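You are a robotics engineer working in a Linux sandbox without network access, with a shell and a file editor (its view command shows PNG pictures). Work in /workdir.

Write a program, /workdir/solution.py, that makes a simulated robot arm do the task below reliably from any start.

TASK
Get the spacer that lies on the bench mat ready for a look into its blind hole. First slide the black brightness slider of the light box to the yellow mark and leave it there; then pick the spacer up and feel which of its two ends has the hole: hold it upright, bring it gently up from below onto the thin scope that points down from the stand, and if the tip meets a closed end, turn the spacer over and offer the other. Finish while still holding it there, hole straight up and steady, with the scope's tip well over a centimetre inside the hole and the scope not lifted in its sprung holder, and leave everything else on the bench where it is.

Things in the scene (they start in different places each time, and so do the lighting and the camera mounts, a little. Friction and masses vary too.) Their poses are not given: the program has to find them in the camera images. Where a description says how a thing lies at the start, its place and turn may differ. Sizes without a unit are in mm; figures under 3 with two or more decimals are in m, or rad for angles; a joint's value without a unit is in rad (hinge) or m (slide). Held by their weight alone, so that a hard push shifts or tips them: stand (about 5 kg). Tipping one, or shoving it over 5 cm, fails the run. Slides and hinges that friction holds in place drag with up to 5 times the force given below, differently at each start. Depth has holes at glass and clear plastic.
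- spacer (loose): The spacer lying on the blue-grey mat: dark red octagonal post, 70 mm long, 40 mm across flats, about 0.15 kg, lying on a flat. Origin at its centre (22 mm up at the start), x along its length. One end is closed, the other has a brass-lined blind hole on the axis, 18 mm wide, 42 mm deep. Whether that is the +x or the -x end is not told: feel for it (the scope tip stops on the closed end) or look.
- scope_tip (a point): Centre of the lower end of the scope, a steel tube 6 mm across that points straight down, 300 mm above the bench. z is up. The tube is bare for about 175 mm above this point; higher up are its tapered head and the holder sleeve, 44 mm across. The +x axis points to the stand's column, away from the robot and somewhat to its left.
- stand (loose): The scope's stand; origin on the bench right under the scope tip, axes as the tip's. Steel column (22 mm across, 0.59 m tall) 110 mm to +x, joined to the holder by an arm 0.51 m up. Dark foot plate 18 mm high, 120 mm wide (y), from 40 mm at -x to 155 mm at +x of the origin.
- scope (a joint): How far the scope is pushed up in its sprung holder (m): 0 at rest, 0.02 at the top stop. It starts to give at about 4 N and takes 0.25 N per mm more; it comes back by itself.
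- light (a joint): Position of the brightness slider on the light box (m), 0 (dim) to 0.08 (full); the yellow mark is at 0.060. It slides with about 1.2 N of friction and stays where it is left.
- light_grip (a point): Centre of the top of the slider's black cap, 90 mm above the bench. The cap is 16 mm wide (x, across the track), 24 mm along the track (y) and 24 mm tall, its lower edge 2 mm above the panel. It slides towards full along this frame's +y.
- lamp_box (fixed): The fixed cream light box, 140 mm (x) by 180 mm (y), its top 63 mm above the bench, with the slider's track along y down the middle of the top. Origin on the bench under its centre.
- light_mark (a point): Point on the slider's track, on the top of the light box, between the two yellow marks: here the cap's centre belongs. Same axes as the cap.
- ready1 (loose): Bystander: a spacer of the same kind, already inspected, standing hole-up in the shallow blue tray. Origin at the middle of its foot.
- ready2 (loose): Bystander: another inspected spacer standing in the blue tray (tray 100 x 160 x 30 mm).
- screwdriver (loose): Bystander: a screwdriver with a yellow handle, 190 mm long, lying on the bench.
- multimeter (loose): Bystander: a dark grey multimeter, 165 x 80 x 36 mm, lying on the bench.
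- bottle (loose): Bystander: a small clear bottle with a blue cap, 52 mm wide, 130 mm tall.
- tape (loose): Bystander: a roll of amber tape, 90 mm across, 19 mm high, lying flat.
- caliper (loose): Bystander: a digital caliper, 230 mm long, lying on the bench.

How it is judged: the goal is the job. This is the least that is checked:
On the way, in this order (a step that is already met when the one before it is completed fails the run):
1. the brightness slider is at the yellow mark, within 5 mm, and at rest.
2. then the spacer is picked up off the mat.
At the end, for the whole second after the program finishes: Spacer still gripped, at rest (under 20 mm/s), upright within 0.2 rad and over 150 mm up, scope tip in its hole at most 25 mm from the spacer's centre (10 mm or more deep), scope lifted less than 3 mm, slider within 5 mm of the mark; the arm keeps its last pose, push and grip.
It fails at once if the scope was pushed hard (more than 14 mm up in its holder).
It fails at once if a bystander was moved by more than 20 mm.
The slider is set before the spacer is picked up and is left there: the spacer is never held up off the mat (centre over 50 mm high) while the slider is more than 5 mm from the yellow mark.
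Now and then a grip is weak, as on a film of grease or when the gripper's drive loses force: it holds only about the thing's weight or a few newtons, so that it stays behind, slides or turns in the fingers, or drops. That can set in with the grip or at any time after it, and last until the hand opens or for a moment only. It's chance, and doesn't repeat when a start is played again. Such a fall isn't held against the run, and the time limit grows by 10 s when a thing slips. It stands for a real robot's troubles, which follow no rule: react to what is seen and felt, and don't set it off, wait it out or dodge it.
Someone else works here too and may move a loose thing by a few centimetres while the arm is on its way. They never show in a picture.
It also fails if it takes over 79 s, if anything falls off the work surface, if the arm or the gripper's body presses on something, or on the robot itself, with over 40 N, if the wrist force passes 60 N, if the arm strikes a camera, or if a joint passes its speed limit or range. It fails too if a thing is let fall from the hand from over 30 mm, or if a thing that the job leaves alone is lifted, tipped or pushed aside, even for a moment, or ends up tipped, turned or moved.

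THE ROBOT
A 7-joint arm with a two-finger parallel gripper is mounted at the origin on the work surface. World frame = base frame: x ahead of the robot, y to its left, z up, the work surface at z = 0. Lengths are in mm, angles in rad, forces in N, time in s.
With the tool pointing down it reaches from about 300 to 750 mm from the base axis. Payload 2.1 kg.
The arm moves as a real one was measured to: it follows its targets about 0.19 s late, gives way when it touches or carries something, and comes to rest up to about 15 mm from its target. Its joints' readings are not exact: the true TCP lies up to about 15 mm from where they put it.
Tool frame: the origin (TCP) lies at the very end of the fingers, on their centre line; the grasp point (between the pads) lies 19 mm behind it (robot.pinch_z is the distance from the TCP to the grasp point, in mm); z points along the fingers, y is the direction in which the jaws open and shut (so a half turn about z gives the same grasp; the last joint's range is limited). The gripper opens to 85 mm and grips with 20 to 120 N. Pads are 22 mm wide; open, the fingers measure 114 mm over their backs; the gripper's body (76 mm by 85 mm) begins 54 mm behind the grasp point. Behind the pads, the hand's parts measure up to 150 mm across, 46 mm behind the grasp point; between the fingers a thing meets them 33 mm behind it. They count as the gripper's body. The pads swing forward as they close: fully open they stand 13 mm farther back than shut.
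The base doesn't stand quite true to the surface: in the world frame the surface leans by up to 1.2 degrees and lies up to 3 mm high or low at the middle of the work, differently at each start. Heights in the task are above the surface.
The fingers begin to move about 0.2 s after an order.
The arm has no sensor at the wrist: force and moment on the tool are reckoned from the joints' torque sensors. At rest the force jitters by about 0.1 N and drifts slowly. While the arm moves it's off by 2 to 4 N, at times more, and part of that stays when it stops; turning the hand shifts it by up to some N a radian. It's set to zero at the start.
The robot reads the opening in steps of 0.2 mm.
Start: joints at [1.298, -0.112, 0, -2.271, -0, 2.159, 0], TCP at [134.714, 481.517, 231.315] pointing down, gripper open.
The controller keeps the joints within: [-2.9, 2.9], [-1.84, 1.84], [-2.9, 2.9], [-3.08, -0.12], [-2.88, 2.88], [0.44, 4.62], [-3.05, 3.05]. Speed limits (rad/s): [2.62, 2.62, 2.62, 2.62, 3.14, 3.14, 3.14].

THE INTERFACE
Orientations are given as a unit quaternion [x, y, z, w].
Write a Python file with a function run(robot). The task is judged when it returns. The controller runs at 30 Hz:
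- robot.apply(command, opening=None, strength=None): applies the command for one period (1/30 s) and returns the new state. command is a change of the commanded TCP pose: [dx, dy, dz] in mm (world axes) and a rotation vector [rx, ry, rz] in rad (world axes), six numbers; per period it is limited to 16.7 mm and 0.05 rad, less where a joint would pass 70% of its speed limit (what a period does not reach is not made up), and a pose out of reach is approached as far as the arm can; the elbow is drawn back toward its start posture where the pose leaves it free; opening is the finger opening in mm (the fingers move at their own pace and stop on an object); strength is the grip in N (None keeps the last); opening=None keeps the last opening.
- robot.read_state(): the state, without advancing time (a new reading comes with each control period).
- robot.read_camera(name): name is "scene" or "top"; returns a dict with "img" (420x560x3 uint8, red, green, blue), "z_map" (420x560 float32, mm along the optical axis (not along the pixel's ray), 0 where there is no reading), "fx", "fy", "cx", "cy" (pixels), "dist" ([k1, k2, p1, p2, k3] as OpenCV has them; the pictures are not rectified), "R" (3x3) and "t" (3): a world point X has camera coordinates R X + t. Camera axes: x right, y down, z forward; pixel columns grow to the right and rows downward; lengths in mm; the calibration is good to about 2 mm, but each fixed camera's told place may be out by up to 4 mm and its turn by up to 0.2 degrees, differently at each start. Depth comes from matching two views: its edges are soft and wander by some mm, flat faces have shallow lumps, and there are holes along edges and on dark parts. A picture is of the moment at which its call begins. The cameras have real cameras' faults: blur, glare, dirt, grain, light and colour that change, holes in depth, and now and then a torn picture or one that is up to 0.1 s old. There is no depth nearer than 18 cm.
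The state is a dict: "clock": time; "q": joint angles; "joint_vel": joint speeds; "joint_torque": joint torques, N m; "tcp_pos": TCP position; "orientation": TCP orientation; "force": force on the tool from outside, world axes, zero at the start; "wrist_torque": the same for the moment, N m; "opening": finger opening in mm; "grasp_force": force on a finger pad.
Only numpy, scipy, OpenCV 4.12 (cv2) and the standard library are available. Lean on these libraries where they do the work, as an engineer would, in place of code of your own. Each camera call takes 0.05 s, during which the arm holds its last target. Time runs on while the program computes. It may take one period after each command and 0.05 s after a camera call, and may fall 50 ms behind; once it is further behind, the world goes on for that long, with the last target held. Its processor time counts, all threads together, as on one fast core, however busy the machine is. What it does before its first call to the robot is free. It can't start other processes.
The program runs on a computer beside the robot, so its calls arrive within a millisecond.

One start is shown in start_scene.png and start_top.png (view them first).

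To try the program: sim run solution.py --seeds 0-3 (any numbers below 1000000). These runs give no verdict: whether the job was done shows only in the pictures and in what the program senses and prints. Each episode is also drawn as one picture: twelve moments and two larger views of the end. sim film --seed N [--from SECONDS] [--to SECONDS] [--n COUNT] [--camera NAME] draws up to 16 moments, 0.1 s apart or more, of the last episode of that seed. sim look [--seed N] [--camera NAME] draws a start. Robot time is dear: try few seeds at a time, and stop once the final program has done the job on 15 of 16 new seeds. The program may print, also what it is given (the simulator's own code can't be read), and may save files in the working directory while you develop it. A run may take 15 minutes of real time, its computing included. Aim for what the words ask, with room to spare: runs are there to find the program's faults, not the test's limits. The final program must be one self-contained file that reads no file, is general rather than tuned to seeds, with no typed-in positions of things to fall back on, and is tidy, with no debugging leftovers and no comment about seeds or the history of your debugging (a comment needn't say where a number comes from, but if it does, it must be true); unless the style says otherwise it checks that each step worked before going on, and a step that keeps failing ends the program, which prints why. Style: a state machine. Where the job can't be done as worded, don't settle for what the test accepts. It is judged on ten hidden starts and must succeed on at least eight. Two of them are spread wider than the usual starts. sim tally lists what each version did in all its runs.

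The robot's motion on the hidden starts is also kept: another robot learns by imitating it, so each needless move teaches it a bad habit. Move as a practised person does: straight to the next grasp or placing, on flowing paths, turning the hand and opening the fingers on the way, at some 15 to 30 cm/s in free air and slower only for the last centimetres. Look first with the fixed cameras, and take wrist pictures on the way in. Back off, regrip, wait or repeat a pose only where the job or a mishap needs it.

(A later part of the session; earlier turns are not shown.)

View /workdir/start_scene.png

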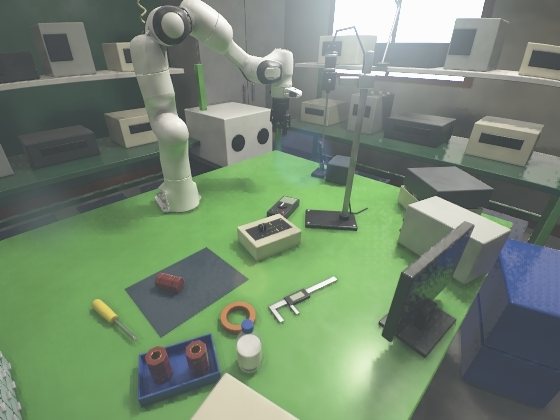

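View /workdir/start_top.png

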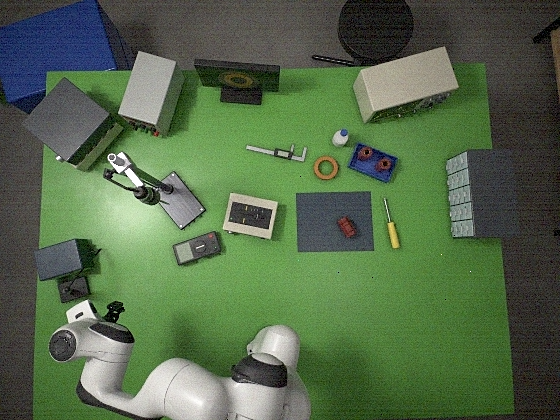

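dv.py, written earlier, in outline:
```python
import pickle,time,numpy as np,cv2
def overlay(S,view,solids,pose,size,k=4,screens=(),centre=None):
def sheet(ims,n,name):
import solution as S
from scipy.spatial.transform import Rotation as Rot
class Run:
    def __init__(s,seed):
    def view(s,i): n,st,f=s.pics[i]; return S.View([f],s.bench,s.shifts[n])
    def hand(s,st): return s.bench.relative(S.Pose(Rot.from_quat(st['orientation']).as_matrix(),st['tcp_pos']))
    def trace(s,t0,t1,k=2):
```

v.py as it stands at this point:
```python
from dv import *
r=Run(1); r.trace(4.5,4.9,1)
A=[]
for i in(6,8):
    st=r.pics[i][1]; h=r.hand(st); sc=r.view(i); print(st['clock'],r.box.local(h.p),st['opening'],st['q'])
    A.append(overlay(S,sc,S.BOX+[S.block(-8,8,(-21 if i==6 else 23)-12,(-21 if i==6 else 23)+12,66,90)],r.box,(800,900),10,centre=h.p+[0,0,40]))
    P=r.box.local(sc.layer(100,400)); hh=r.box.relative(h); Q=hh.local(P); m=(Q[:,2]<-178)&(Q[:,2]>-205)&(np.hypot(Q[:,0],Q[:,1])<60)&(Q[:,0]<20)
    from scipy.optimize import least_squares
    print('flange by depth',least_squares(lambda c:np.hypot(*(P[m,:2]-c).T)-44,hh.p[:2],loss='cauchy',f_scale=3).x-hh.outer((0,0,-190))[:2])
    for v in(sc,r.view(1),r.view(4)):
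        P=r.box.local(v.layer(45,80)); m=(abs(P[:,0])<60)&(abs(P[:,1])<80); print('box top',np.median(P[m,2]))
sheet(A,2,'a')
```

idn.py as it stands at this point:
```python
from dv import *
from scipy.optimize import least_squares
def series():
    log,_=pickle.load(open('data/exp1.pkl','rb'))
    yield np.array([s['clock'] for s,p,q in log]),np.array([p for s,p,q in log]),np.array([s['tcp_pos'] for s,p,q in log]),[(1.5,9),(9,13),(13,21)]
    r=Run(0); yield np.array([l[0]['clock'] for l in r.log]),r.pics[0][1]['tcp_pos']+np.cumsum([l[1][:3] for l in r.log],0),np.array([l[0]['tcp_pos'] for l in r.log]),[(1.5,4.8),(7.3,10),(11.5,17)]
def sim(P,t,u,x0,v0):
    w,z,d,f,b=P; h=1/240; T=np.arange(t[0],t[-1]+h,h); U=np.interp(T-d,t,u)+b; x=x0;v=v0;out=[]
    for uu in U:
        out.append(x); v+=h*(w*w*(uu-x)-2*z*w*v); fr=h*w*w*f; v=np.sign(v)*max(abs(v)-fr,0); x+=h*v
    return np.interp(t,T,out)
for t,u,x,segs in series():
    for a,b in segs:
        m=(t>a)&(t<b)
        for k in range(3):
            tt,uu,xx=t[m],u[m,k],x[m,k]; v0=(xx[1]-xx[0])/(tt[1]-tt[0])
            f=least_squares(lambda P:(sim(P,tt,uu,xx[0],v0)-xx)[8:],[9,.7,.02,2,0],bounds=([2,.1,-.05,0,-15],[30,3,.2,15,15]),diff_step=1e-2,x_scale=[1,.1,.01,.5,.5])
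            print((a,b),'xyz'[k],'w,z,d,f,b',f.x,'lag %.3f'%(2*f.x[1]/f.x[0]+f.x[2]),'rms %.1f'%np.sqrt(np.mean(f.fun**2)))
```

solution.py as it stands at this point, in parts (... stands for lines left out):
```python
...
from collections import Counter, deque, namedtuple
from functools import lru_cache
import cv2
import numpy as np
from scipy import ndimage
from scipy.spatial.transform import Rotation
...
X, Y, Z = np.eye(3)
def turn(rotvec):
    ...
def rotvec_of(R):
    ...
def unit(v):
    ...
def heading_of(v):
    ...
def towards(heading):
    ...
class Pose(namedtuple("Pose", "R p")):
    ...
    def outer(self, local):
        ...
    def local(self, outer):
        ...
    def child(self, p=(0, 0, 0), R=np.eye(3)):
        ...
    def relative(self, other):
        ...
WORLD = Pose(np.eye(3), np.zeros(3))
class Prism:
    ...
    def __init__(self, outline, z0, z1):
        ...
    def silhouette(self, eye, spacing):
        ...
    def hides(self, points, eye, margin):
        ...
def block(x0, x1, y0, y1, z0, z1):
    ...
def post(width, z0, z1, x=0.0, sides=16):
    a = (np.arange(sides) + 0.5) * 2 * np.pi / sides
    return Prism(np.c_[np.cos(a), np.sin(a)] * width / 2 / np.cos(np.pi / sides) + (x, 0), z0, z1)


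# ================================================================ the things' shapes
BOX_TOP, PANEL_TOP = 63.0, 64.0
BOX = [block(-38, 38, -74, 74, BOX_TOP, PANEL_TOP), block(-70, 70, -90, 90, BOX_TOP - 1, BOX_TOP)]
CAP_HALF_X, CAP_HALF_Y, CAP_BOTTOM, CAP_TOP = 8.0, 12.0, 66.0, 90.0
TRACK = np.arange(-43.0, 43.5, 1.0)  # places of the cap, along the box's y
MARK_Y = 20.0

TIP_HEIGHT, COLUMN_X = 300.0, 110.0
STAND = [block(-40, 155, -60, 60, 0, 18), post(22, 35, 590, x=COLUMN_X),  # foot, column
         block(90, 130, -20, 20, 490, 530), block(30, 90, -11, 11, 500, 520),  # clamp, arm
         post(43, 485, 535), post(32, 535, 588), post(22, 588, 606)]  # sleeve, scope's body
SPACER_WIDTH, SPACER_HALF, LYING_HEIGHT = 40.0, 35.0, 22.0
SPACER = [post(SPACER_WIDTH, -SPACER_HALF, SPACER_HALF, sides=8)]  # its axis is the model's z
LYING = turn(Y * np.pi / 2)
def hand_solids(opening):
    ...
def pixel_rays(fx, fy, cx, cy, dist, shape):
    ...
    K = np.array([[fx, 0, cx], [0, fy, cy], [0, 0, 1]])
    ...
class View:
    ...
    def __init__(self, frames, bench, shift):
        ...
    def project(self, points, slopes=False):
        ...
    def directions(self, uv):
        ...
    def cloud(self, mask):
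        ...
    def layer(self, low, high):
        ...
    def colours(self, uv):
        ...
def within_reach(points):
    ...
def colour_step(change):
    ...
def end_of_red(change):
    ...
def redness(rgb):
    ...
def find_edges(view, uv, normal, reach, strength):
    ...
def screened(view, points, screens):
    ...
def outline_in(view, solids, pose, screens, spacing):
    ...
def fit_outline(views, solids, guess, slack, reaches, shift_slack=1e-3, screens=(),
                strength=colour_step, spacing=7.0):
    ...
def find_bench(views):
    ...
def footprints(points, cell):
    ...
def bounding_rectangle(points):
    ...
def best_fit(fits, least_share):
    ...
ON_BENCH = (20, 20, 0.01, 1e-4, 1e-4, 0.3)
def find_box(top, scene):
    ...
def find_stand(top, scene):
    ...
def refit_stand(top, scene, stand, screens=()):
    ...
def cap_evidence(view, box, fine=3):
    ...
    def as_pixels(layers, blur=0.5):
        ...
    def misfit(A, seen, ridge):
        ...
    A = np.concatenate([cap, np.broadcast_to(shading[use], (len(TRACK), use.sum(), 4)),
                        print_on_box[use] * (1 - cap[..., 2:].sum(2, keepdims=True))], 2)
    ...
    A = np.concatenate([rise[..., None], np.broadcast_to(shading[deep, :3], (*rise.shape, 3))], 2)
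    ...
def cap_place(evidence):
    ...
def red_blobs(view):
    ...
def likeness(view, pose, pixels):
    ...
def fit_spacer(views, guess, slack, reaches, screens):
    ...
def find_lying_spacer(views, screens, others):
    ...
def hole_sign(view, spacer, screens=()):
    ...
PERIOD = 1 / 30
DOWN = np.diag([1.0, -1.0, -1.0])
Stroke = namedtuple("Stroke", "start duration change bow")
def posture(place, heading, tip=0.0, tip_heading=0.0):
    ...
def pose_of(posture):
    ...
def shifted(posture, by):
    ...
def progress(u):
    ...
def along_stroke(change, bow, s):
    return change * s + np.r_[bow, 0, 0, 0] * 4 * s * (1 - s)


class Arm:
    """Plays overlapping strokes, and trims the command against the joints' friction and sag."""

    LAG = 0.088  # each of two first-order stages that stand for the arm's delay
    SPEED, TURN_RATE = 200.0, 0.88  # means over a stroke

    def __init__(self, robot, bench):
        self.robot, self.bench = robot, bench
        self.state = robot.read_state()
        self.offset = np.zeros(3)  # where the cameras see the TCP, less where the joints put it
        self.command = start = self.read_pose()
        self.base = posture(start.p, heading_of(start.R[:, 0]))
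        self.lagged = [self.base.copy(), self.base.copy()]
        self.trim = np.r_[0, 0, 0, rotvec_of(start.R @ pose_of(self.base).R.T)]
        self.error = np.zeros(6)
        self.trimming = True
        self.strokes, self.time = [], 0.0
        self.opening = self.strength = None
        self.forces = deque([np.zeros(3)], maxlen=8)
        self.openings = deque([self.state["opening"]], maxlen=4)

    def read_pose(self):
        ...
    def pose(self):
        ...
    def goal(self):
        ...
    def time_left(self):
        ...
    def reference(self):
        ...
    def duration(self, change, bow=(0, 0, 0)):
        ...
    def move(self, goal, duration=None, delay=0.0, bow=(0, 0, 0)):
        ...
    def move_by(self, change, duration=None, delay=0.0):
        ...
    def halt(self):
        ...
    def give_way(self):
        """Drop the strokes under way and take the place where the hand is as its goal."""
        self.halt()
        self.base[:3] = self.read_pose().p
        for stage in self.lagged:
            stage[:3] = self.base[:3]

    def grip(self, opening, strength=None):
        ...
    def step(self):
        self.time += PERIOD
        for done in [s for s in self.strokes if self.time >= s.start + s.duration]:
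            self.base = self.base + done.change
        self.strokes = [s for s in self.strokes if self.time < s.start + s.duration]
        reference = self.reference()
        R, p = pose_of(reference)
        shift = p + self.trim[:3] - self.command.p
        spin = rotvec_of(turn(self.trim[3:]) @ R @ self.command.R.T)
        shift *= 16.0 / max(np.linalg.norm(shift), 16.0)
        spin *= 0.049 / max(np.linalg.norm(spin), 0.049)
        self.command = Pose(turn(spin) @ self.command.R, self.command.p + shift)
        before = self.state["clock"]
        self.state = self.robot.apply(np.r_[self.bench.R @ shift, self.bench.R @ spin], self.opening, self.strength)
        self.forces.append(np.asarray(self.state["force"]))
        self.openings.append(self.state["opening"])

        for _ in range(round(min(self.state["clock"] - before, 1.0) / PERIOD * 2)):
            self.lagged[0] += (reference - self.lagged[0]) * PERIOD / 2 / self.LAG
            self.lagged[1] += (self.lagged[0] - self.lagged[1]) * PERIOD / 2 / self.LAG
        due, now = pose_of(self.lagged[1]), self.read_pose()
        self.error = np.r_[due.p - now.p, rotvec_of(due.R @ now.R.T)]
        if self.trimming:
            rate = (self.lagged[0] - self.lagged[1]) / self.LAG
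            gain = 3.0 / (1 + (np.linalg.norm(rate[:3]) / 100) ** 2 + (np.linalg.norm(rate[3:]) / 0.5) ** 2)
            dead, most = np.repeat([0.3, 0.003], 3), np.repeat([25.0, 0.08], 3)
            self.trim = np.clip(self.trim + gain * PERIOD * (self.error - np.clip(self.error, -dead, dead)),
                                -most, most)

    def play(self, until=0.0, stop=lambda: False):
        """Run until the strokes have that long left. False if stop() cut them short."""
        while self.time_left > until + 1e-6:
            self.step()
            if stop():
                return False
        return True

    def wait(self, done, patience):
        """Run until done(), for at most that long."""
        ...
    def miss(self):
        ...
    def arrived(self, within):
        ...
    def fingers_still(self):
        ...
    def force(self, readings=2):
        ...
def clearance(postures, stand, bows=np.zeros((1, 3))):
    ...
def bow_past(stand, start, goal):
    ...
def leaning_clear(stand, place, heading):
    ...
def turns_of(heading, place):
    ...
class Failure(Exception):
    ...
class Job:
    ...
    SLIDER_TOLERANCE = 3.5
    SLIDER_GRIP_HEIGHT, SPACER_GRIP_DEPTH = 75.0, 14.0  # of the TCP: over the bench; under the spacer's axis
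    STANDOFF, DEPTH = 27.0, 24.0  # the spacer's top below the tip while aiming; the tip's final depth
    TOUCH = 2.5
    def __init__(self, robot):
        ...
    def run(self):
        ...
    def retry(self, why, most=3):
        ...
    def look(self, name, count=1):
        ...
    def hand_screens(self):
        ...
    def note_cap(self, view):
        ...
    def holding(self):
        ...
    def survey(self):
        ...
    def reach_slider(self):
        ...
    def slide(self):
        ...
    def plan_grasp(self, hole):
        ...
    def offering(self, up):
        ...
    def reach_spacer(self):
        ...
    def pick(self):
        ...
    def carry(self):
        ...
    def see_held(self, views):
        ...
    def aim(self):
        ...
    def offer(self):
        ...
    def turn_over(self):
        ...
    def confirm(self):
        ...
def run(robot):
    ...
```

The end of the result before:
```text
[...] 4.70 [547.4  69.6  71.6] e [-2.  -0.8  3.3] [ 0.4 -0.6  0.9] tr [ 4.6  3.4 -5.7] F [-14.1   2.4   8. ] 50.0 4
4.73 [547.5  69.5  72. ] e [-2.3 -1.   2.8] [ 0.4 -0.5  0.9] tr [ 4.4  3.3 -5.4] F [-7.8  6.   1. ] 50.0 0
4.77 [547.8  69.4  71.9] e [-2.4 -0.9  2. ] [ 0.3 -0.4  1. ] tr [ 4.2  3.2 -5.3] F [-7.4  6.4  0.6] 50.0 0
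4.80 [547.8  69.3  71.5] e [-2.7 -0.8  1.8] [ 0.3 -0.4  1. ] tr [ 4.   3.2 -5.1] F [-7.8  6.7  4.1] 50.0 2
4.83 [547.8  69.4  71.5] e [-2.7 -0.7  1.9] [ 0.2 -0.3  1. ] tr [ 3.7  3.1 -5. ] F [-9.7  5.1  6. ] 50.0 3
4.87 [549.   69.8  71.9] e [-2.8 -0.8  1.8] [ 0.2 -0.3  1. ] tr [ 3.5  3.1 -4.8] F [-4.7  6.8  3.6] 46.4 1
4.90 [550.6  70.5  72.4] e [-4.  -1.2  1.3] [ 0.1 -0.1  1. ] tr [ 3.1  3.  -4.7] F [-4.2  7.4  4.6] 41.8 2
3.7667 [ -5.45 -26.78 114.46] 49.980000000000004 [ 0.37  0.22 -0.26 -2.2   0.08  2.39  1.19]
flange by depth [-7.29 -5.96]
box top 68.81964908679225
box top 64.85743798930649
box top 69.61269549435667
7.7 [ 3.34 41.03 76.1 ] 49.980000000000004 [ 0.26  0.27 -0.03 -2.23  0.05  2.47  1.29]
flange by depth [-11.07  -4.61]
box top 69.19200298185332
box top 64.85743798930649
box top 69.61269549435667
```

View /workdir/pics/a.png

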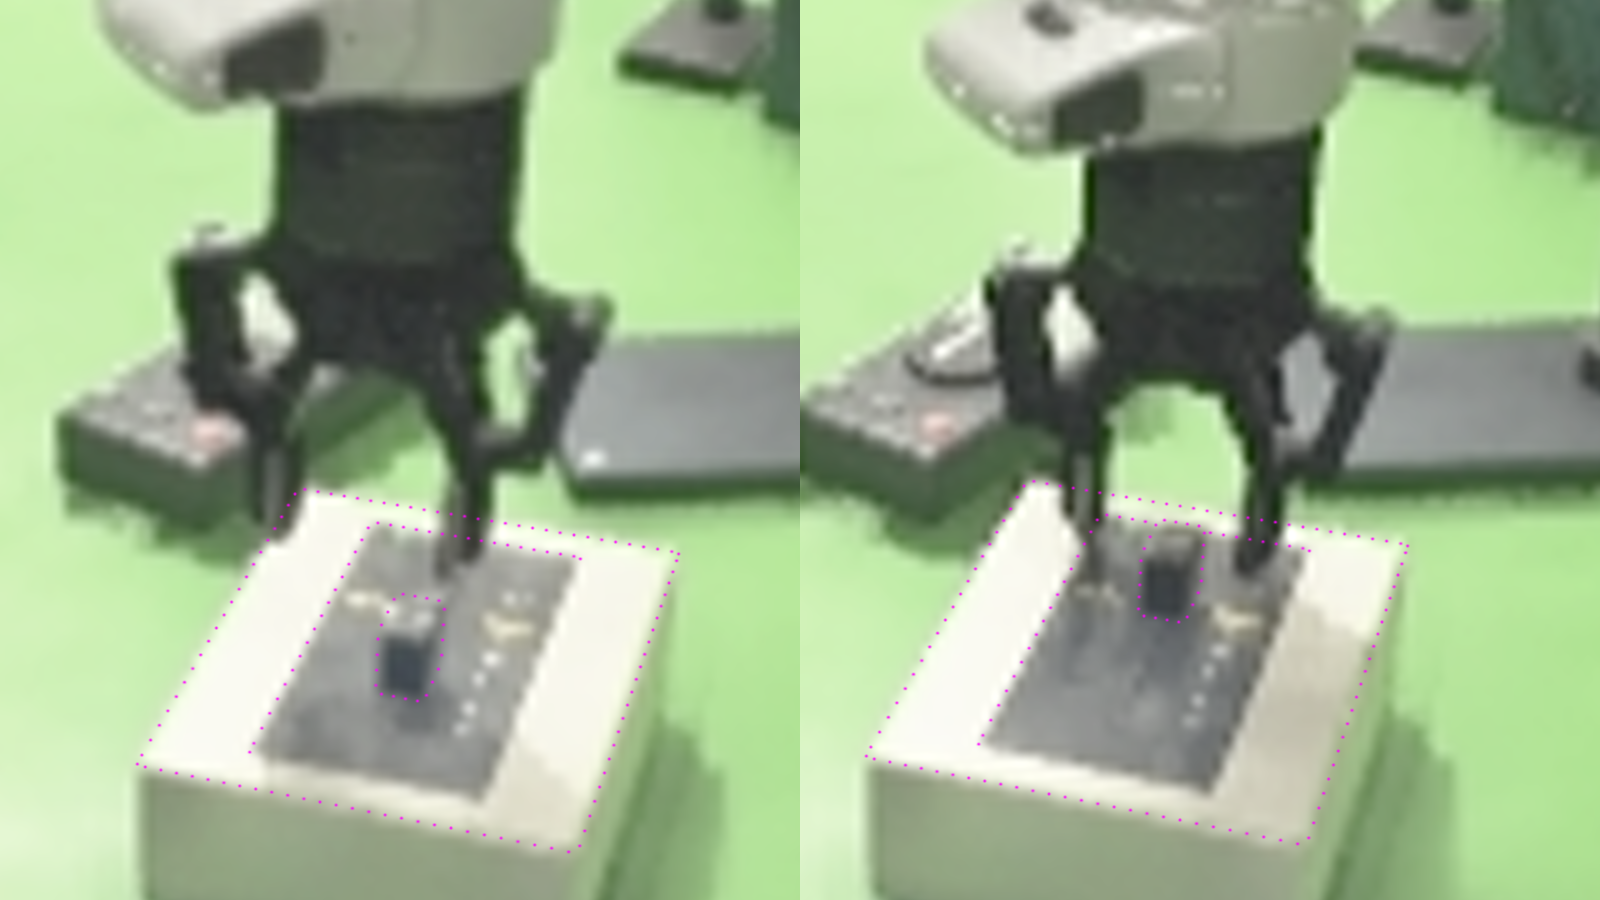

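```bash
cd /workdir; python3 - <<'E'
s=open('solution.py').read()
a=s.index('        reference = self.reference()\n        R, p'); b=s.index('    def play(')
s=s[:a]+'''        reference = self.reference()
        R, p = pose_of(reference)
        if self.servo:
            self.trim = self.drift + self.GAIN * self.error + self.DAMPING * self.error_rate
        first, second = (stage[:3] for stage in self.lagged)
        inertia = self.INERTIA * (p - 2 * first + second) / self.LAG ** 2
        friction = self.FRICTION * np.tanh((p - first) / self.LAG / 12)
        shift = p + inertia + friction + self.trim[:3] - self.command.p
        spin = rotvec_of(turn(self.trim[3:]) @ R @ self.command.R.T)
        shift *= 16.0 / max(np.linalg.norm(shift), 16.0)
        spin *= 0.049 / max(np.linalg.norm(spin), 0.049)
        self.command = Pose(turn(spin) @ self.command.R, self.command.p + shift)
        before = self.state["clock"]
        self.state = self.robot.apply(np.r_[self.bench.R @ shift, self.bench.R @ spin], self.opening, self.strength)
        self.forces.append(np.asarray(self.state["force"]))
        self.openings.append(self.state["opening"])

        elapsed = np.clip(self.state["clock"] - before, PERIOD, 1.0)
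        for part in range(round(elapsed / PERIOD * 2), 0, -1):
            held = reference if part <= 2 else self.last_reference
            self.lagged[0] += (held - self.lagged[0]) * PERIOD / 2 / self.LAG
            self.lagged[1] += (self.lagged[0] - self.lagged[1]) * PERIOD / 2 / self.LAG
        self.last_reference = reference
        due, now = pose_of(self.lagged[1]), self.read_pose()
        error = np.r_[due.p - now.p, rotvec_of(due.R @ now.R.T)]
        self.error_rate += 0.6 * ((error - self.error) / elapsed - self.error_rate)
        self.error = error
        if self.servo:
            rate = (self.lagged[0] - self.lagged[1]) / self.LAG
            calm = 1 / (1 + (np.linalg.norm(rate[:3]) / 100) ** 2 + (np.linalg.norm(rate[3:]) / 0.5) ** 2)
            self.drift += self.DRIFT_GAIN * calm * PERIOD * (error - np.clip(error, -self.DEAD, self.DEAD))
            self.drift = np.clip(self.drift, -self.MOST, self.MOST)

'''+s[b:]
s=s.replace('''    SPEED, TURN_RATE''','''    INERTIA, FRICTION = 0.016, 2.5  # fed forward: s^2 times the acceleration; mm along the way
    # The position loop; each is for the three shifts, then the three turns.
    GAIN, DAMPING, DRIFT_GAIN = np.repeat([[1.5, 0.3], [0.1, 0.0], [3.5, 2.0]], 3, axis=1)
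    DEAD, MOST = np.repeat([[0.3, 0.003], [20.0, 0.08]], 3, axis=1)
    SPEED, TURN_RATE''').replace('LAG = 0.088','LAG = 0.1')
s=s.replace('''        self.trim = np.r_[0, 0, 0, rotvec_of(start.R @ pose_of(self.base).R.T)]
        self.error = np.zeros(6)
''','''        self.last_reference = self.base.copy()
        self.trim, self.drift, self.error, self.error_rate = np.zeros((4, 6))
''').replace('trimming','servo')
s=s.replace('''        for stage in self.lagged:
            stage[:3] = self.base[:3]
''','''        for stage in (*self.lagged, self.last_reference):
            stage[:3] = self.base[:3]
        self.error[:3] = self.error_rate[:3] = 0
''')
s=s.replace("block(-38, 38, -74, 74, BOX_TOP, PANEL_TOP)","block(-38, 38, -74, 74, PANEL_TOP - 0.5, PANEL_TOP)")
open('solution.py','w').write(s)
E
cat > exp2.py <<'E'

def _touch(self):
    arm=self.arm
    for place,op in((self.box.outer((52,-60,63)),0),(self.spacer.p*(1,1,0)+(-70,0,2),40)):
        hover=posture(place+45*Z,-1.57); arm.grip(op)
        arm.move(hover,bow=bow_past(self.stand,arm.goal,hover)+(0,0,40)); arm.play(); arm.wait(lambda:False,.5)
        self.look('scene');self.look('top')
        arm.move_by(-25*Z,.6);arm.play();arm.wait(lambda:False,.4); f=arm.force(4)[2]
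        arm.move_by(-40*Z,2.5); print(arm.play(stop=lambda:arm.force()[2]-f>4)); arm.give_way(); print('touch',arm.pose.p,place)
        arm.wait(lambda:False,.3); self.look('scene');self.look('top')
        arm.move_by(70*Z);arm.play()
Job.reach_slider=_touch
E
cat solution.py exp2.py rec.py > dev.py; sim run dev.py --seeds 1; mv data/r545112.pkl data/s901.pkl
cat > v.py <<'E'
from dv import *
r=Run(901); r.trace(0,7.5,4)
def model(op):
    b=346-13*(op/85)**3; p=op/2
    return [S.block(-11,11,p,p+7,b-30,b),S.block(-11,11,-p-7,-p,b-30,b),S.post(75,173,208),S.post(88,140,173)]
CAP=[S.post(63.5,0,1)]
A=[]
for i in(6,8,10,12):
        st=r.pics[i][1]; h=r.hand(st).child((0,0,-346)); sc=r.view(i); tp=r.view(i+1); h2=r.hand(r.pics[i+1][1]).child((0,0,-346))
        c,sh=S.fit_outline([tp],CAP,h2,(10,10,.01,1e-4,1e-4,1e-4),(5,3,2),spacing=5); print('cap',c.p-h2.p,sh)
        g=S.Pose(h.R,h.p+c.p-h2.p)
        f,sh=S.fit_outline([sc],model(st['opening']),g,(1,1,8,.008,.008,.005),(4,2,1.5),spacing=5); print('   hand',f.outer((0,0,346))-h.outer((0,0,346)),sh)
        A.append(overlay(S,sc,model(st['opening']),f,(450,800),7,centre=f.outer((0,0,290))))
sheet(A,4,'a')
E
python3 v.py
```

View /workdir/pics/a.png

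```text
seed 1: ran (13.68 s, 0.12 s of it while the program computed)
  peaks (forces smoothed over 0.04 s; joint_speed as a share of its limit): {'wrist_N': 43.05, 'joint_speed': 0.43}
  printed:
      0.0 s  survey
        cap -21.0
        cap -19.7
        box [536.  87.  -2.] stand [440. 344.   2.] spacer [ 507. -218.   20.]
      0.4 s  _touch
    False
    touch [602.14023002  86.22924527  74.57881871] [609.21080686  56.01613101  60.59063656]
    False
    touch [ 451.0440576  -174.12301476    9.96968972] [ 436.74257915 -217.80892694    2.        ]
    done: the scope is in the spacer's hole
    rec 545112
seed 1 drawn, picture: /workdir/pics/film_12_1.png
1 run
0.45 [130.7 481.1 226.7] e [0. 0. 0.] [0. 0. 0.] tr [0. 0. 0.] F [-0.   0.   0.2] 85.5 0
0.58 [131.2 480.9 226.7] e [-0.1 -0.2  0. ] [ 0.   1.  -0.1] tr [-0.5 -0.5  0.1] F [-0.2 -0.  -0.1] 85.5 0
0.72 [134.2 479.2 225.9] e [-1.9 -0.7  0.6] [ 0.   0.8 -0.2] tr [-4.8 -1.4  1.6] F [-0.4  0.1 -0.6] 73.3 0
0.85 [136.9 475.  224.5] e [-3.5 -0.9  2.5] [ 0.2  0.4 -0.9] tr [-7.5 -1.9  5.8] F [-0.   1.  -0.4] 54.2 0
0.98 [138.6 468.2 226.5] e [-2.5 -1.1  1.9] [ 0.4  0.2 -1.5] tr [-5.2 -2.4  3.1] F [-1.1  2.3  0.4] 33.6 0
1.12 [143.  458.7 228.8] e [-2.1 -1.5 -0.5] [ 0.3  0.2 -1.7] tr [-6.  -3.3 -0.8] F [0.1 1.1 0.1] 12.2 0
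1.25 [149.4 444.3 227.1] e [-2.9  0.6  0.9] [ 0.5 -0.  -1.6] tr [-8.   1.9  4.4] F [-0.1  0.8  0.6] 0.0 0
1.38 [156.2 431.7 227.5] e [-2.3  0.3  1.9] [ 0.6 -0.1 -1.6] tr [-6.4 -1.5  4.4] F [-1.1  0.6  1.4] 0.0 0
1.52 [165.8 416.8 228.7] e [-1.9 -2.6 -0. ] [ 0.3 -0.2 -1.7] tr [-6.4 -6.2  0.4] F [-1.8  0.6  1.1] 0.0 0
1.65 [178.4 393.7 225.5] e [-2.7  1.4  1.7] [ 0.5 -0.5 -1.6] tr [-8.5  4.8  6. ] F [-2.  -0.2  0.1] 0.0 0
1.78 [191.4 375.3 224.9] e [-2.   2.2  2.1] [ 0.5 -0.9 -1.5] tr [-6.1  1.4  4.3] F [-3.4 -0.1 -0.3] 0.0 0
1.92 [206.8 356.5 223.8] e [-0.1 -2.1 -0.2] [ 0.2 -1.  -1.6] tr [-2.9 -6.4  0.4] F [-4.2  0.3  1.6] 0.0 0
2.05 [228.7 327.1 217.6] e [-1.8  3.5  2.1] [ 0.5 -1.4 -1.6] tr [-8.7  9.9  7.3] F [-3.2 -0.3 -0.9] 0.0 0
2.18 [249.1 306.2 215.3] e [-1.8  4.6  1.5] [ 0.3 -1.6 -1.3] tr [-5.8  4.6  2.6] F [-5.9 -0.  -1.2] 0.0 0
2.32 [271.3 286.6 211.9] e [ 1.7 -2.  -1.8] [ 0.  -1.2 -1.5] tr [ 0.3 -7.1 -2.5] F [-7.7  3.3  0.7] 0.0 0
2.45 [301.2 253.6 202.7] e [-1.   4.9  0.2] [-0.2 -0.9 -1.6] tr [-8.2 13.8  4.3] F [-5.1  1.1 -0.8] 0.0 0
2.58 [325.7 230.6 196.1] e [0.8 8.2 0.2] [-0.6 -0.9 -1.1] tr [-0.  11.7  1.6] F [-6.1  1.5 -0.3] 0.0 0
2.72 [351.3 215.6 189.9] e [ 7.1 -1.2 -2.4] [-0.8 -0.5 -1.4] tr [10.4 -8.6 -3.4] F [-8.4  5.7 -0.3] 0.0 0
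2.85 [388.  185.1 179.1] e [ 3.4  1.8 -1.8] [-0.9 -0.2 -1.5] tr [-2.9  8.3  0.3] F [-6.6  3.1  0.8] 0.0 0
2.98 [418.9 156.1 167.8] e [ 0.8 12.9  0.7] [-0.4 -0.3 -1.1] tr [-2.3 25.7  4.2] F [-7.1  1.6 -0.3] 0.0 0
3.12 [443.9 150.6 162. ] e [ 7.6  1.6 -2.2] [ 0.  -0.3 -1.1] tr [12.6 -8.4 -4.4] F [-7.7  6.9  0.3] 0.0 0
3.25 [477.  132.6 153.4] e [ 6.7 -6.5 -5.2] [-0.2 -0.  -1.4] tr [  4.7 -10.8  -7.4] F [-6.   8.2 -0. ] 0.0 0
3.38 [508.   96.1 137.7] e [ 2.  11.8  0.1] [-0.2 -0.2 -1. ] tr [-2.2 33.6  6.5] F [-6.8  2.7  0.2] 0.0 0
3.52 [531.2  91.6 130.2] e [ 5.1 11.2  2.2] [ 0.2 -0.4 -0.2] tr [ 7.  11.   4.2] F [-6.1  7.2 -1.3] 0.0 0
3.65 [556.7  96.4 128.5] e [  2.7 -11.5  -4.8] [ 0.2  0.5 -0.6] tr [ -0.7 -30.  -10.6] F [-6.6 10.8  1.2] 0.0 0
3.78 [572.5  64.6 114.6] e [ 3.8  1.  -0.6] [ 0.2  0.3 -0.6] tr [ 5.8 18.1  5.8] F [-6.6  7.3 -1.3] 0.0 0
3.92 [588.   46.8 107.4] e [ 5.1 21.2  5.5] [ 0.4 -0.2  0.4] tr [ 5.8 43.8 12.1] F [-6.7  2.2 -0.8] 0.0 0
4.05 [603.6  74.8 113.7] e [-1.3 -6.5 -3.6] [0.3 0.1 0.5] tr [ -7.7 -30.6 -11.3] F [-5.3 11.6  1.1] 0.0 0
4.18 [602.5  70.1 107. ] e [  2.2 -18.9  -3. ] [ 0.3  0.  -0. ] tr [  7.1 -30.   -0.7] F [-6.1 12.6 -0. ] 0.0 0
4.32 [604.6  32.5 100.5] e [ 5.2 16.7  5.4] [ 0.5 -0.9  1.3] tr [ 9.  52.2 14.2] F [-6.7  3.8 -1.4] 0.0 0
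4.45 [613.5  45.1 108.3] e [-2.6 20.9 -0.3] [ 0.2 -0.2  1.7] tr [-8.8 33.3 -4. ] F [-5.2  1.5  0.2] 0.0 0
4.58 [608.3  90.  107.3] e [ -2.1 -26.3  -3.5] [-0.6  0.   0.4] tr [  0.6 -68.   -3.7] F [-6.3 13.9  1.3] 0.0 0
4.82 [601.9  45.1  96. ] e [8.2 0.3 9.4] [-0.3 -1.1  0.9] tr [15.6 25.2 20.9] F [-5.5  7.2 -0.9] 0.0 0
4.95 [613.1  26.  105. ] e [-0.8 30.9  0.8] [-0.3 -0.3  1.8] tr [-5.9 71.2 -1.7] F [-5.4  0.4  0.2] 0.0 0
5.08 [614.3  67.5 107.2] e [ -7.3   2.5 -11.5] [-0.9  0.5  0.8] tr [-10.9 -10.5 -21.2] F [-5.   8.4  3. ] 0.0 0
5.22 [600.2  98.2  84.6] e [  5.7 -41.1  -1.2] [-1.  -0.1 -0.7] tr [ 20.9 -80.6  10.2] F [-6.8 15.4  0.5] 0.0 0
5.35 [604.7  74.3  80.1] e [  8.8 -29.    7.3] [-1.  -0.4 -0.4] tr [ 16.2 -41.3  11.2] F [-6.7 11.2 -0.3] 0.0 0
5.48 [619.7  24.5  92. ] e [-8.1 22.  -8.1] [-0.3  0.6  0.8] tr [-19.1  63.2 -20.8] F [-4.3  2.8  2.2] 0.0 0
5.62 [613.5  31.3  86. ] e [-7.5 33.5 -7.9] [-0.2  0.4  1.3] tr [ -6.7  54.8 -10.1] F [-6.8  2.1  0.9] 0.0 0
5.75 [602.1  86.2  74.6] e [  5.3 -17.9   4.3] [-0.5 -0.8 -0.1] tr [ 17.6 -59.4  13.4] F [ -8.5 -17.2  35.5] -0.0 21
5.88 [605.   89.6  77.3] e [-2.1 -6.1 -2.5] [ 0.2 -0.4 -1.2] tr [-4.4 -6.4 -7.6] F [-6.5  8.   1. ] 0.0 0
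6.02 [604.   82.4  74.9] e [-2.6  4.9  0. ] [ 0.1 -0.2 -0.1] tr [-3.6 19.1  0.6] F [-6.9  6.6  1.4] -0.0 0
6.25 [602.3  91.6  74.8] e [-0.1 -5.4  0. ] [ 0.2 -0.2 -0.3] tr [-0.1 -6.2 -1.9] F [-7.3  6.1  3.4] 0.0 2
6.38 [603.5  88.3  76.6] e [-0.8 -3.4  3.8] [ 0.2 -0.1 -0.1] tr [-2.4  0.2  7.8] F [-8.   7.6 -1.2] 0.0 0
6.52 [603.7  85.8  92.1] e [-1.8  0.5  6.7] [0.1 0.1 0.2] tr [-3.7  5.6 10.4] F [-5.5  6.6 -1.8] 0.0 0
6.65 [603.4  89.9 123.1] e [-1.2 -2.6 -2.9] [-0.1  0.2 -0.2] tr [ -2.7  -4.5 -12.7] F [-5.   9.5  1.9] 0.0 0
6.78 [603.9  89.1 140.2] e [-1.7 -3.8 -8.6] [-0.4  0.8 -0.4] tr [ -4.2  -3.5 -15.8] F [-5.7  8.1  2.9] 0.0 0
6.92 [599.6  83.8 134.5] e [0.9 0.8 3.3] [-0.2  0.5 -0. ] tr [ 2.9  5.9 13.2] F [-5.6  7.8 -1.2] 0.0 0
7.05 [598.1  81.9 137.6] e [ 2.  -0.2  8.6] [ 0.  -0.1 -0. ] tr [ 1.7 -0.5 14.8] F [-4.1  8.  -1.7] 13.2 0
7.18 [598.   73.9 150.8] e [-2.9 -3.3 -1.7] [0.1 0.1 0.2] tr [-9.1 -5.2 -8.8] F [-5.6  9.3  1.2] 33.2 0
7.32 [585.3  52.7 149. ] e [-1.4  2.1 -2.8] [ 0.1 -0.1  0.8] tr [ 0.   9.  -0.4] F [-6.4  7.5  1.9] 39.9 0
7.45 [571.9  34.2 143. ] e [4.5 4.6 6.7] [ 0.1 -1.1  1. ] tr [ 8.3  8.1 17.6] F [-8.3  7.8 -2. ] 39.9 0
cap [-5.45  1.8   0.07] 1.0
   hand [-5.08  0.02 -0.8 ] 0.45901639344262296
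cap [-5.53  0.84  0.02] 0.94
   hand [-5.93 -1.93 -0.53] 0.5737704918032787
cap [-16.3  -1.5   0. ] 0.96
   hand [-8.68  3.39 -2.5 ] 0.4411764705882353
cap [-7.94  2.74 -0.07] 1.0
   hand [-5.35  2.03  1.35] 0.39416058394160586
```

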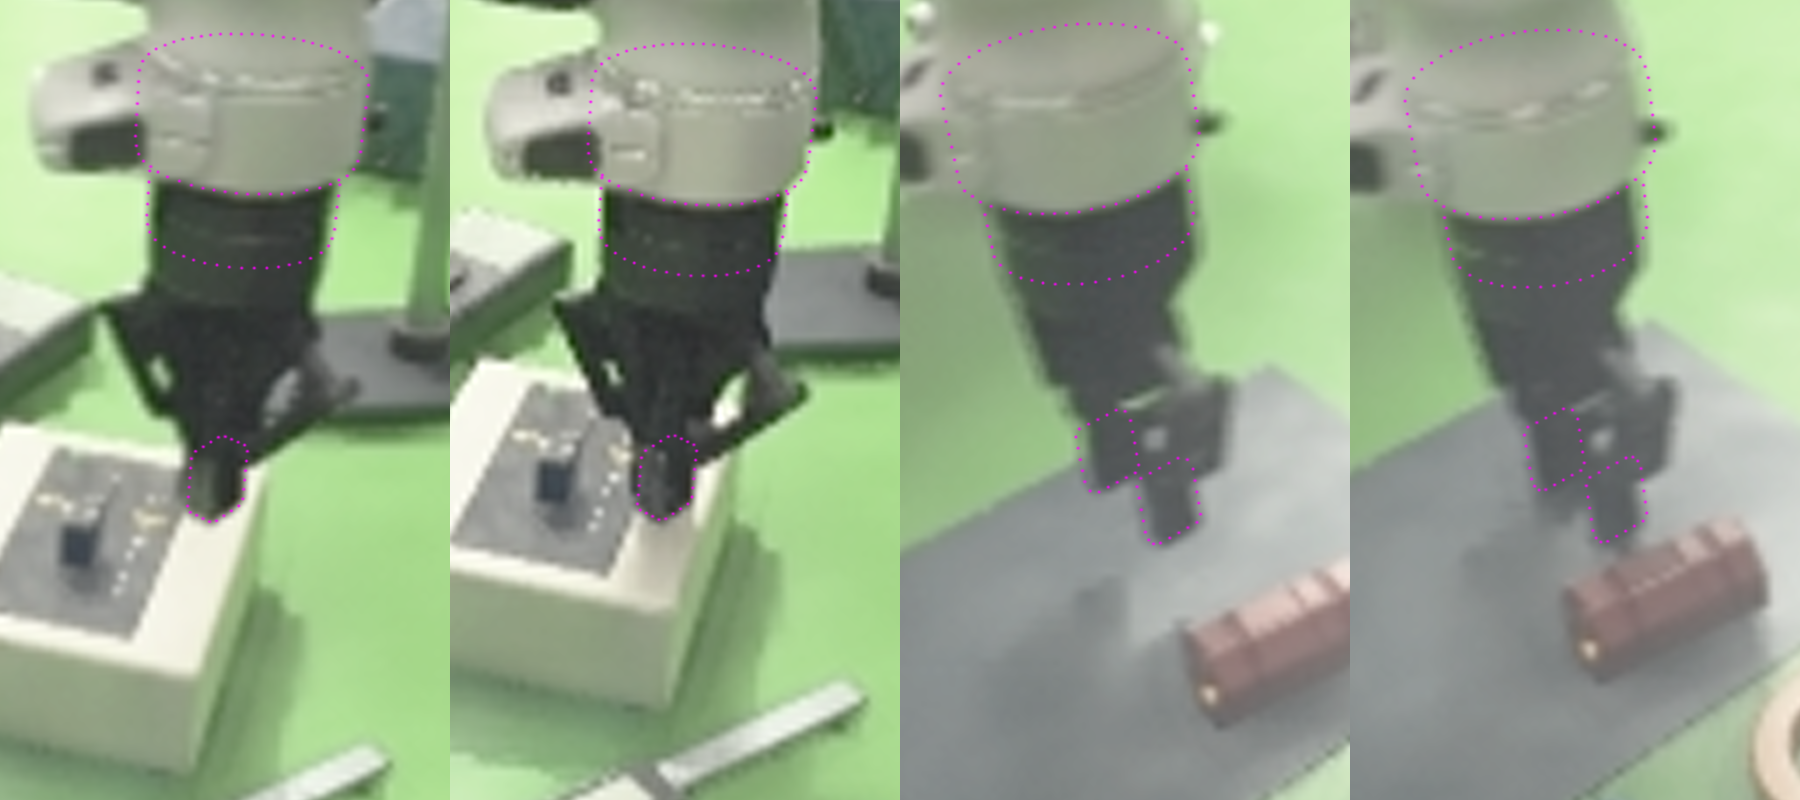

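```bash
cd /workdir; cat > v.py <<'E'
from dv import *
r=Run(901); r.trace(11,12.2,2)
r=Run(0); A=[]
for i in(12,13):
    v=r.view(i); h=r.hand(r.pics[i][1]); 
    A.append(overlay(S,v,[S.block(-11,11,19.5,27,-40,-2.6),S.block(-11,11,-27,-19.5,-40,-2.6)],h,(900,800),14,centre=h.outer((0,0,-30))))
    print(h.p,h.R[:,0],h.R[:,2],v.eye)
v=r.view(12); h=r.hand(r.pics[12][1]); top=h.child((-35,0,-14),S.LYING)
for z in(-5,0,5):
    c,sh=S.fit_outline([v],[S.post(18,0,.5)],S.Pose(top.R,top.p+[0,0,z]),(10,10,.01,1e-4,1e-4,1e-4),(3,2),spacing=3); print('hole',h.local(c.p),sh)
    c,sh=S.fit_outline([v],[S.block(-11,11,19.5,27,-40,-2.6),S.block(-11,11,-27,-19.5,-40,-2.6)],S.Pose(h.R,h.p+[0,0,z]),(.01,10,10,1e-4,1e-4,1e-4),(3,2),spacing=3); print('pads',h.local(c.p),sh)
sheet(A,2,'a')
E
python3 v.py
cat > idn.py <<'E'
from dv import *
from scipy.optimize import least_squares
r=Run(901); t=np.array([l[0]['clock'] for l in r.log]);u=r.pics[0][1]['tcp_pos']+np.cumsum([l[1][:3] for l in r.log],0);x=np.array([l[0]['tcp_pos'] for l in r.log])
def sim(P,t,u,x0,v0):
    w,z,d,f,b=P; h=1/240; T=np.arange(t[0],t[-1]+h,h); U=np.interp(T-d,t,u)+b; x=x0;v=v0;out=[]
    for uu in U:
        out.append(x); v+=h*(w*w*(uu-x)-2*z*w*v); fr=h*w*w*f; v=np.sign(v)*max(abs(v)-fr,0); x+=h*v
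    return np.interp(t,T,out)
for a,b in((.5,2.6),(2.6,5.6),(6.5,9),(9,11.2)):
    m=(t>a)&(t<b)
    for k in range(3):
        tt,uu,xx=t[m],u[m,k],x[m,k]; v0=(xx[1]-xx[0])/(tt[1]-tt[0])
        f=least_squares(lambda P:(sim(P,tt,uu,xx[0],v0)-xx)[8:],[9,.7,.04,2,0],bounds=([2,.1,-.05,0,-15],[30,3,.2,8,15]),diff_step=1e-2,x_scale=[1,.1,.01,.5,.5])
        print((a,b),'xyz'[k],'w,z,d,f,b',f.x,'lag %.3f'%(2*f.x[1]/f.x[0]+f.x[2]),'rms %.1f'%np.sqrt(np.mean(f.fun**2)))
E
python3 idn.py
```

View /workdir/pics/a.png

```text
11.02 [ 417.5 -245.4   16.5] e [16.  15.2  4.9] [-0.2 -0.5  0.5] tr [37.  50.4  8.4] F [-8.   3.9 -0.9] 39.9 0
11.08 [ 418.4 -258.4   20.8] e [20.  36.2  0.6] [0.1 0.  1.4] tr [35.2 80.7 -3.3] F [-8.8  2.6  0.3] 39.9 0
11.15 [ 427.7 -252.9   24. ] e [14.6 40.2 -4.4] [0.3 0.5 1.5] tr [ 17.4  72.4 -12.5] F [-7.3  1.   0.3] 39.9 0
11.22 [ 441.1 -230.3   24.3] e [ 2.3 25.7 -7.3] [0.3 0.8 1. ] tr [-10.   30.7 -15.9] F [-6.8  2.8  1.2] 39.9 0
11.28 [ 451.1 -198.8   20.1] e [-10.3  -3.2  -6.6] [-0.1  0.7  0.2] tr [-31.7 -32.8 -11. ] F [-2.3  8.4  1.3] 39.9 0
11.35 [ 451.4 -175.6   12. ] e [-15.9 -32.7  -1.2] [-0.5  0.4 -0.7] tr [-33.7 -84.7   3. ] F [-2.1 14.8 -0.4] 39.9 0
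11.42 [ 449.1 -176.1   10.6] e [0. 0. 0.] [-0.3  0.5 -1.3] tr [-4.6 -2.8 -1.9] F [-2.4 13.5  2.5] 39.9 0
11.48 [ 442.4 -190.5   10.6] e [ 5.4  8.  -0.5] [-0.3  0.6 -1. ] tr [12.  22.4 -2.8] F [-2.8 11.5  3.8] 40.1 2
11.55 [ 434.8 -207.6   10.6] e [12.6 25.6 -0.6] [-0.2  0.6 -0.3] tr [28.1 66.1 -3.1] F [-5.8  7.5  3.9] 40.1 2
11.62 [ 432.1 -213.4   10.6] e [18.5 38.2 -0.6] [-0.   0.5  0.6] tr [38.7 86.9 -3. ] F [-7.6  4.8  3.1] 40.1 2
11.68 [ 435.6 -206.5   10.7] e [17.9 37.2 -0.6] [0.1 0.5 0.7] tr [33.4 75.7 -3.2] F [-9.1  0.9  1.1] 39.9 1
11.85 [ 463.3 -145.2   10.7] e [ -6.5 -15.   -0.7] [ 0.   0.5 -0.1] tr [-13.6 -29.   -3.4] F [-5.3  6.8  2.7] 39.9 1
11.92 [ 471.6 -122.8   10.8] e [-17.1 -41.3  -0.1] [-0.1  0.6 -0.6] tr [-35.8 -88.   -1.5] F [-3.8 11.3 -0.1] 39.9 0
11.98 [ 474.  -113.3   10.7] e [-22.6 -58.2   2.1] [-0.2  0.6 -1. ] tr [ -42.4 -113.9    4.1] F [-4.3 12.1  1.4] 39.9 0
12.05 [ 471.8 -120.9   10.9] e [-22.4 -59.    6.6] [-0.2  0.5 -1. ] tr [ -38.2 -103.1   15.1] F [-4.1 12.5  1.5] 39.9 0
12.12 [ 464.6 -143.4   11.8] e [-17.7 -43.7  13. ] [-0.1  0.3 -0.4] tr [-26.6 -62.7  29. ] F [-4.1 11.5 -0.8] 39.9 0
12.18 [ 453.9 -175.3   16.2] e [ -8.5 -15.4  19.5] [ 0.  -0.   0.2] tr [-7.2 -2.8 40.8] F [-5.7  7.9 -2.8] 39.9 0
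[626.93 199.67 236.87] [ 0.    0.01 -1.  ] [0.61 0.79 0.  ] [ 326.06  -17.17 1580.5 ]
[627.39 198.31 237.15] [ 0.    0.01 -1.  ] [0.61 0.79 0.01] [1024.31 -511.97  620.56]
hole [-30.    -2.39 -19.12] 0.9705882352941176
pads [5.   0.16 1.35] 0.7083333333333334
hole [-35.    -2.   -20.54] 1.0
pads [0.   0.71 0.2 ] 0.6805555555555556
hole [-40.    -1.35 -21.25] 0.9411764705882353
pads [-5.    1.13 -0.98] 0.6944444444444444
(0.5, 2.6) x w,z,d,f,b [11.33  1.13  0.03  0.8   7.48] lag 0.230 rms 1.0
(0.5, 2.6) y w,z,d,f,b [10.14  0.43  0.06  3.92  5.  ] lag 0.144 rms 2.1
(0.5, 2.6) z w,z,d,f,b [24.96  2.35  0.11  0.   -4.37] lag 0.301 rms 0.5
(2.6, 5.6) x w,z,d,f,b [29.96  1.85  0.11  0.   -2.11] lag 0.238 rms 1.3
(2.6, 5.6) y w,z,d,f,b [7.86 0.38 0.04 0.   1.35] lag 0.137 rms 4.0
(2.6, 5.6) z w,z,d,f,b [30.    2.38  0.11  0.   -1.13] lag 0.273 rms 2.5
(6.5, 9) x w,z,d,f,b [22.09  0.9   0.13  8.   -5.31] lag 0.208 rms 2.9
(6.5, 9) y w,z,d,f,b [9.17 0.45 0.07 2.41 0.56] lag 0.164 rms 1.2
(6.5, 9) z w,z,d,f,b [10.31  0.6   0.08  4.01 -4.56] lag 0.192 rms 2.8
(9, 11.2) x w,z,d,f,b [ 9.11  0.48  0.05  2.87 -1.2 ] lag 0.159 rms 1.3
(9, 11.2) y w,z,d,f,b [ 8.88  0.47  0.06  0.   -0.64] lag 0.164 rms 1.0
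(9, 11.2) z w,z,d,f,b [12.39  0.82  0.08  0.   -1.46] lag 0.213 rms 0.9
```

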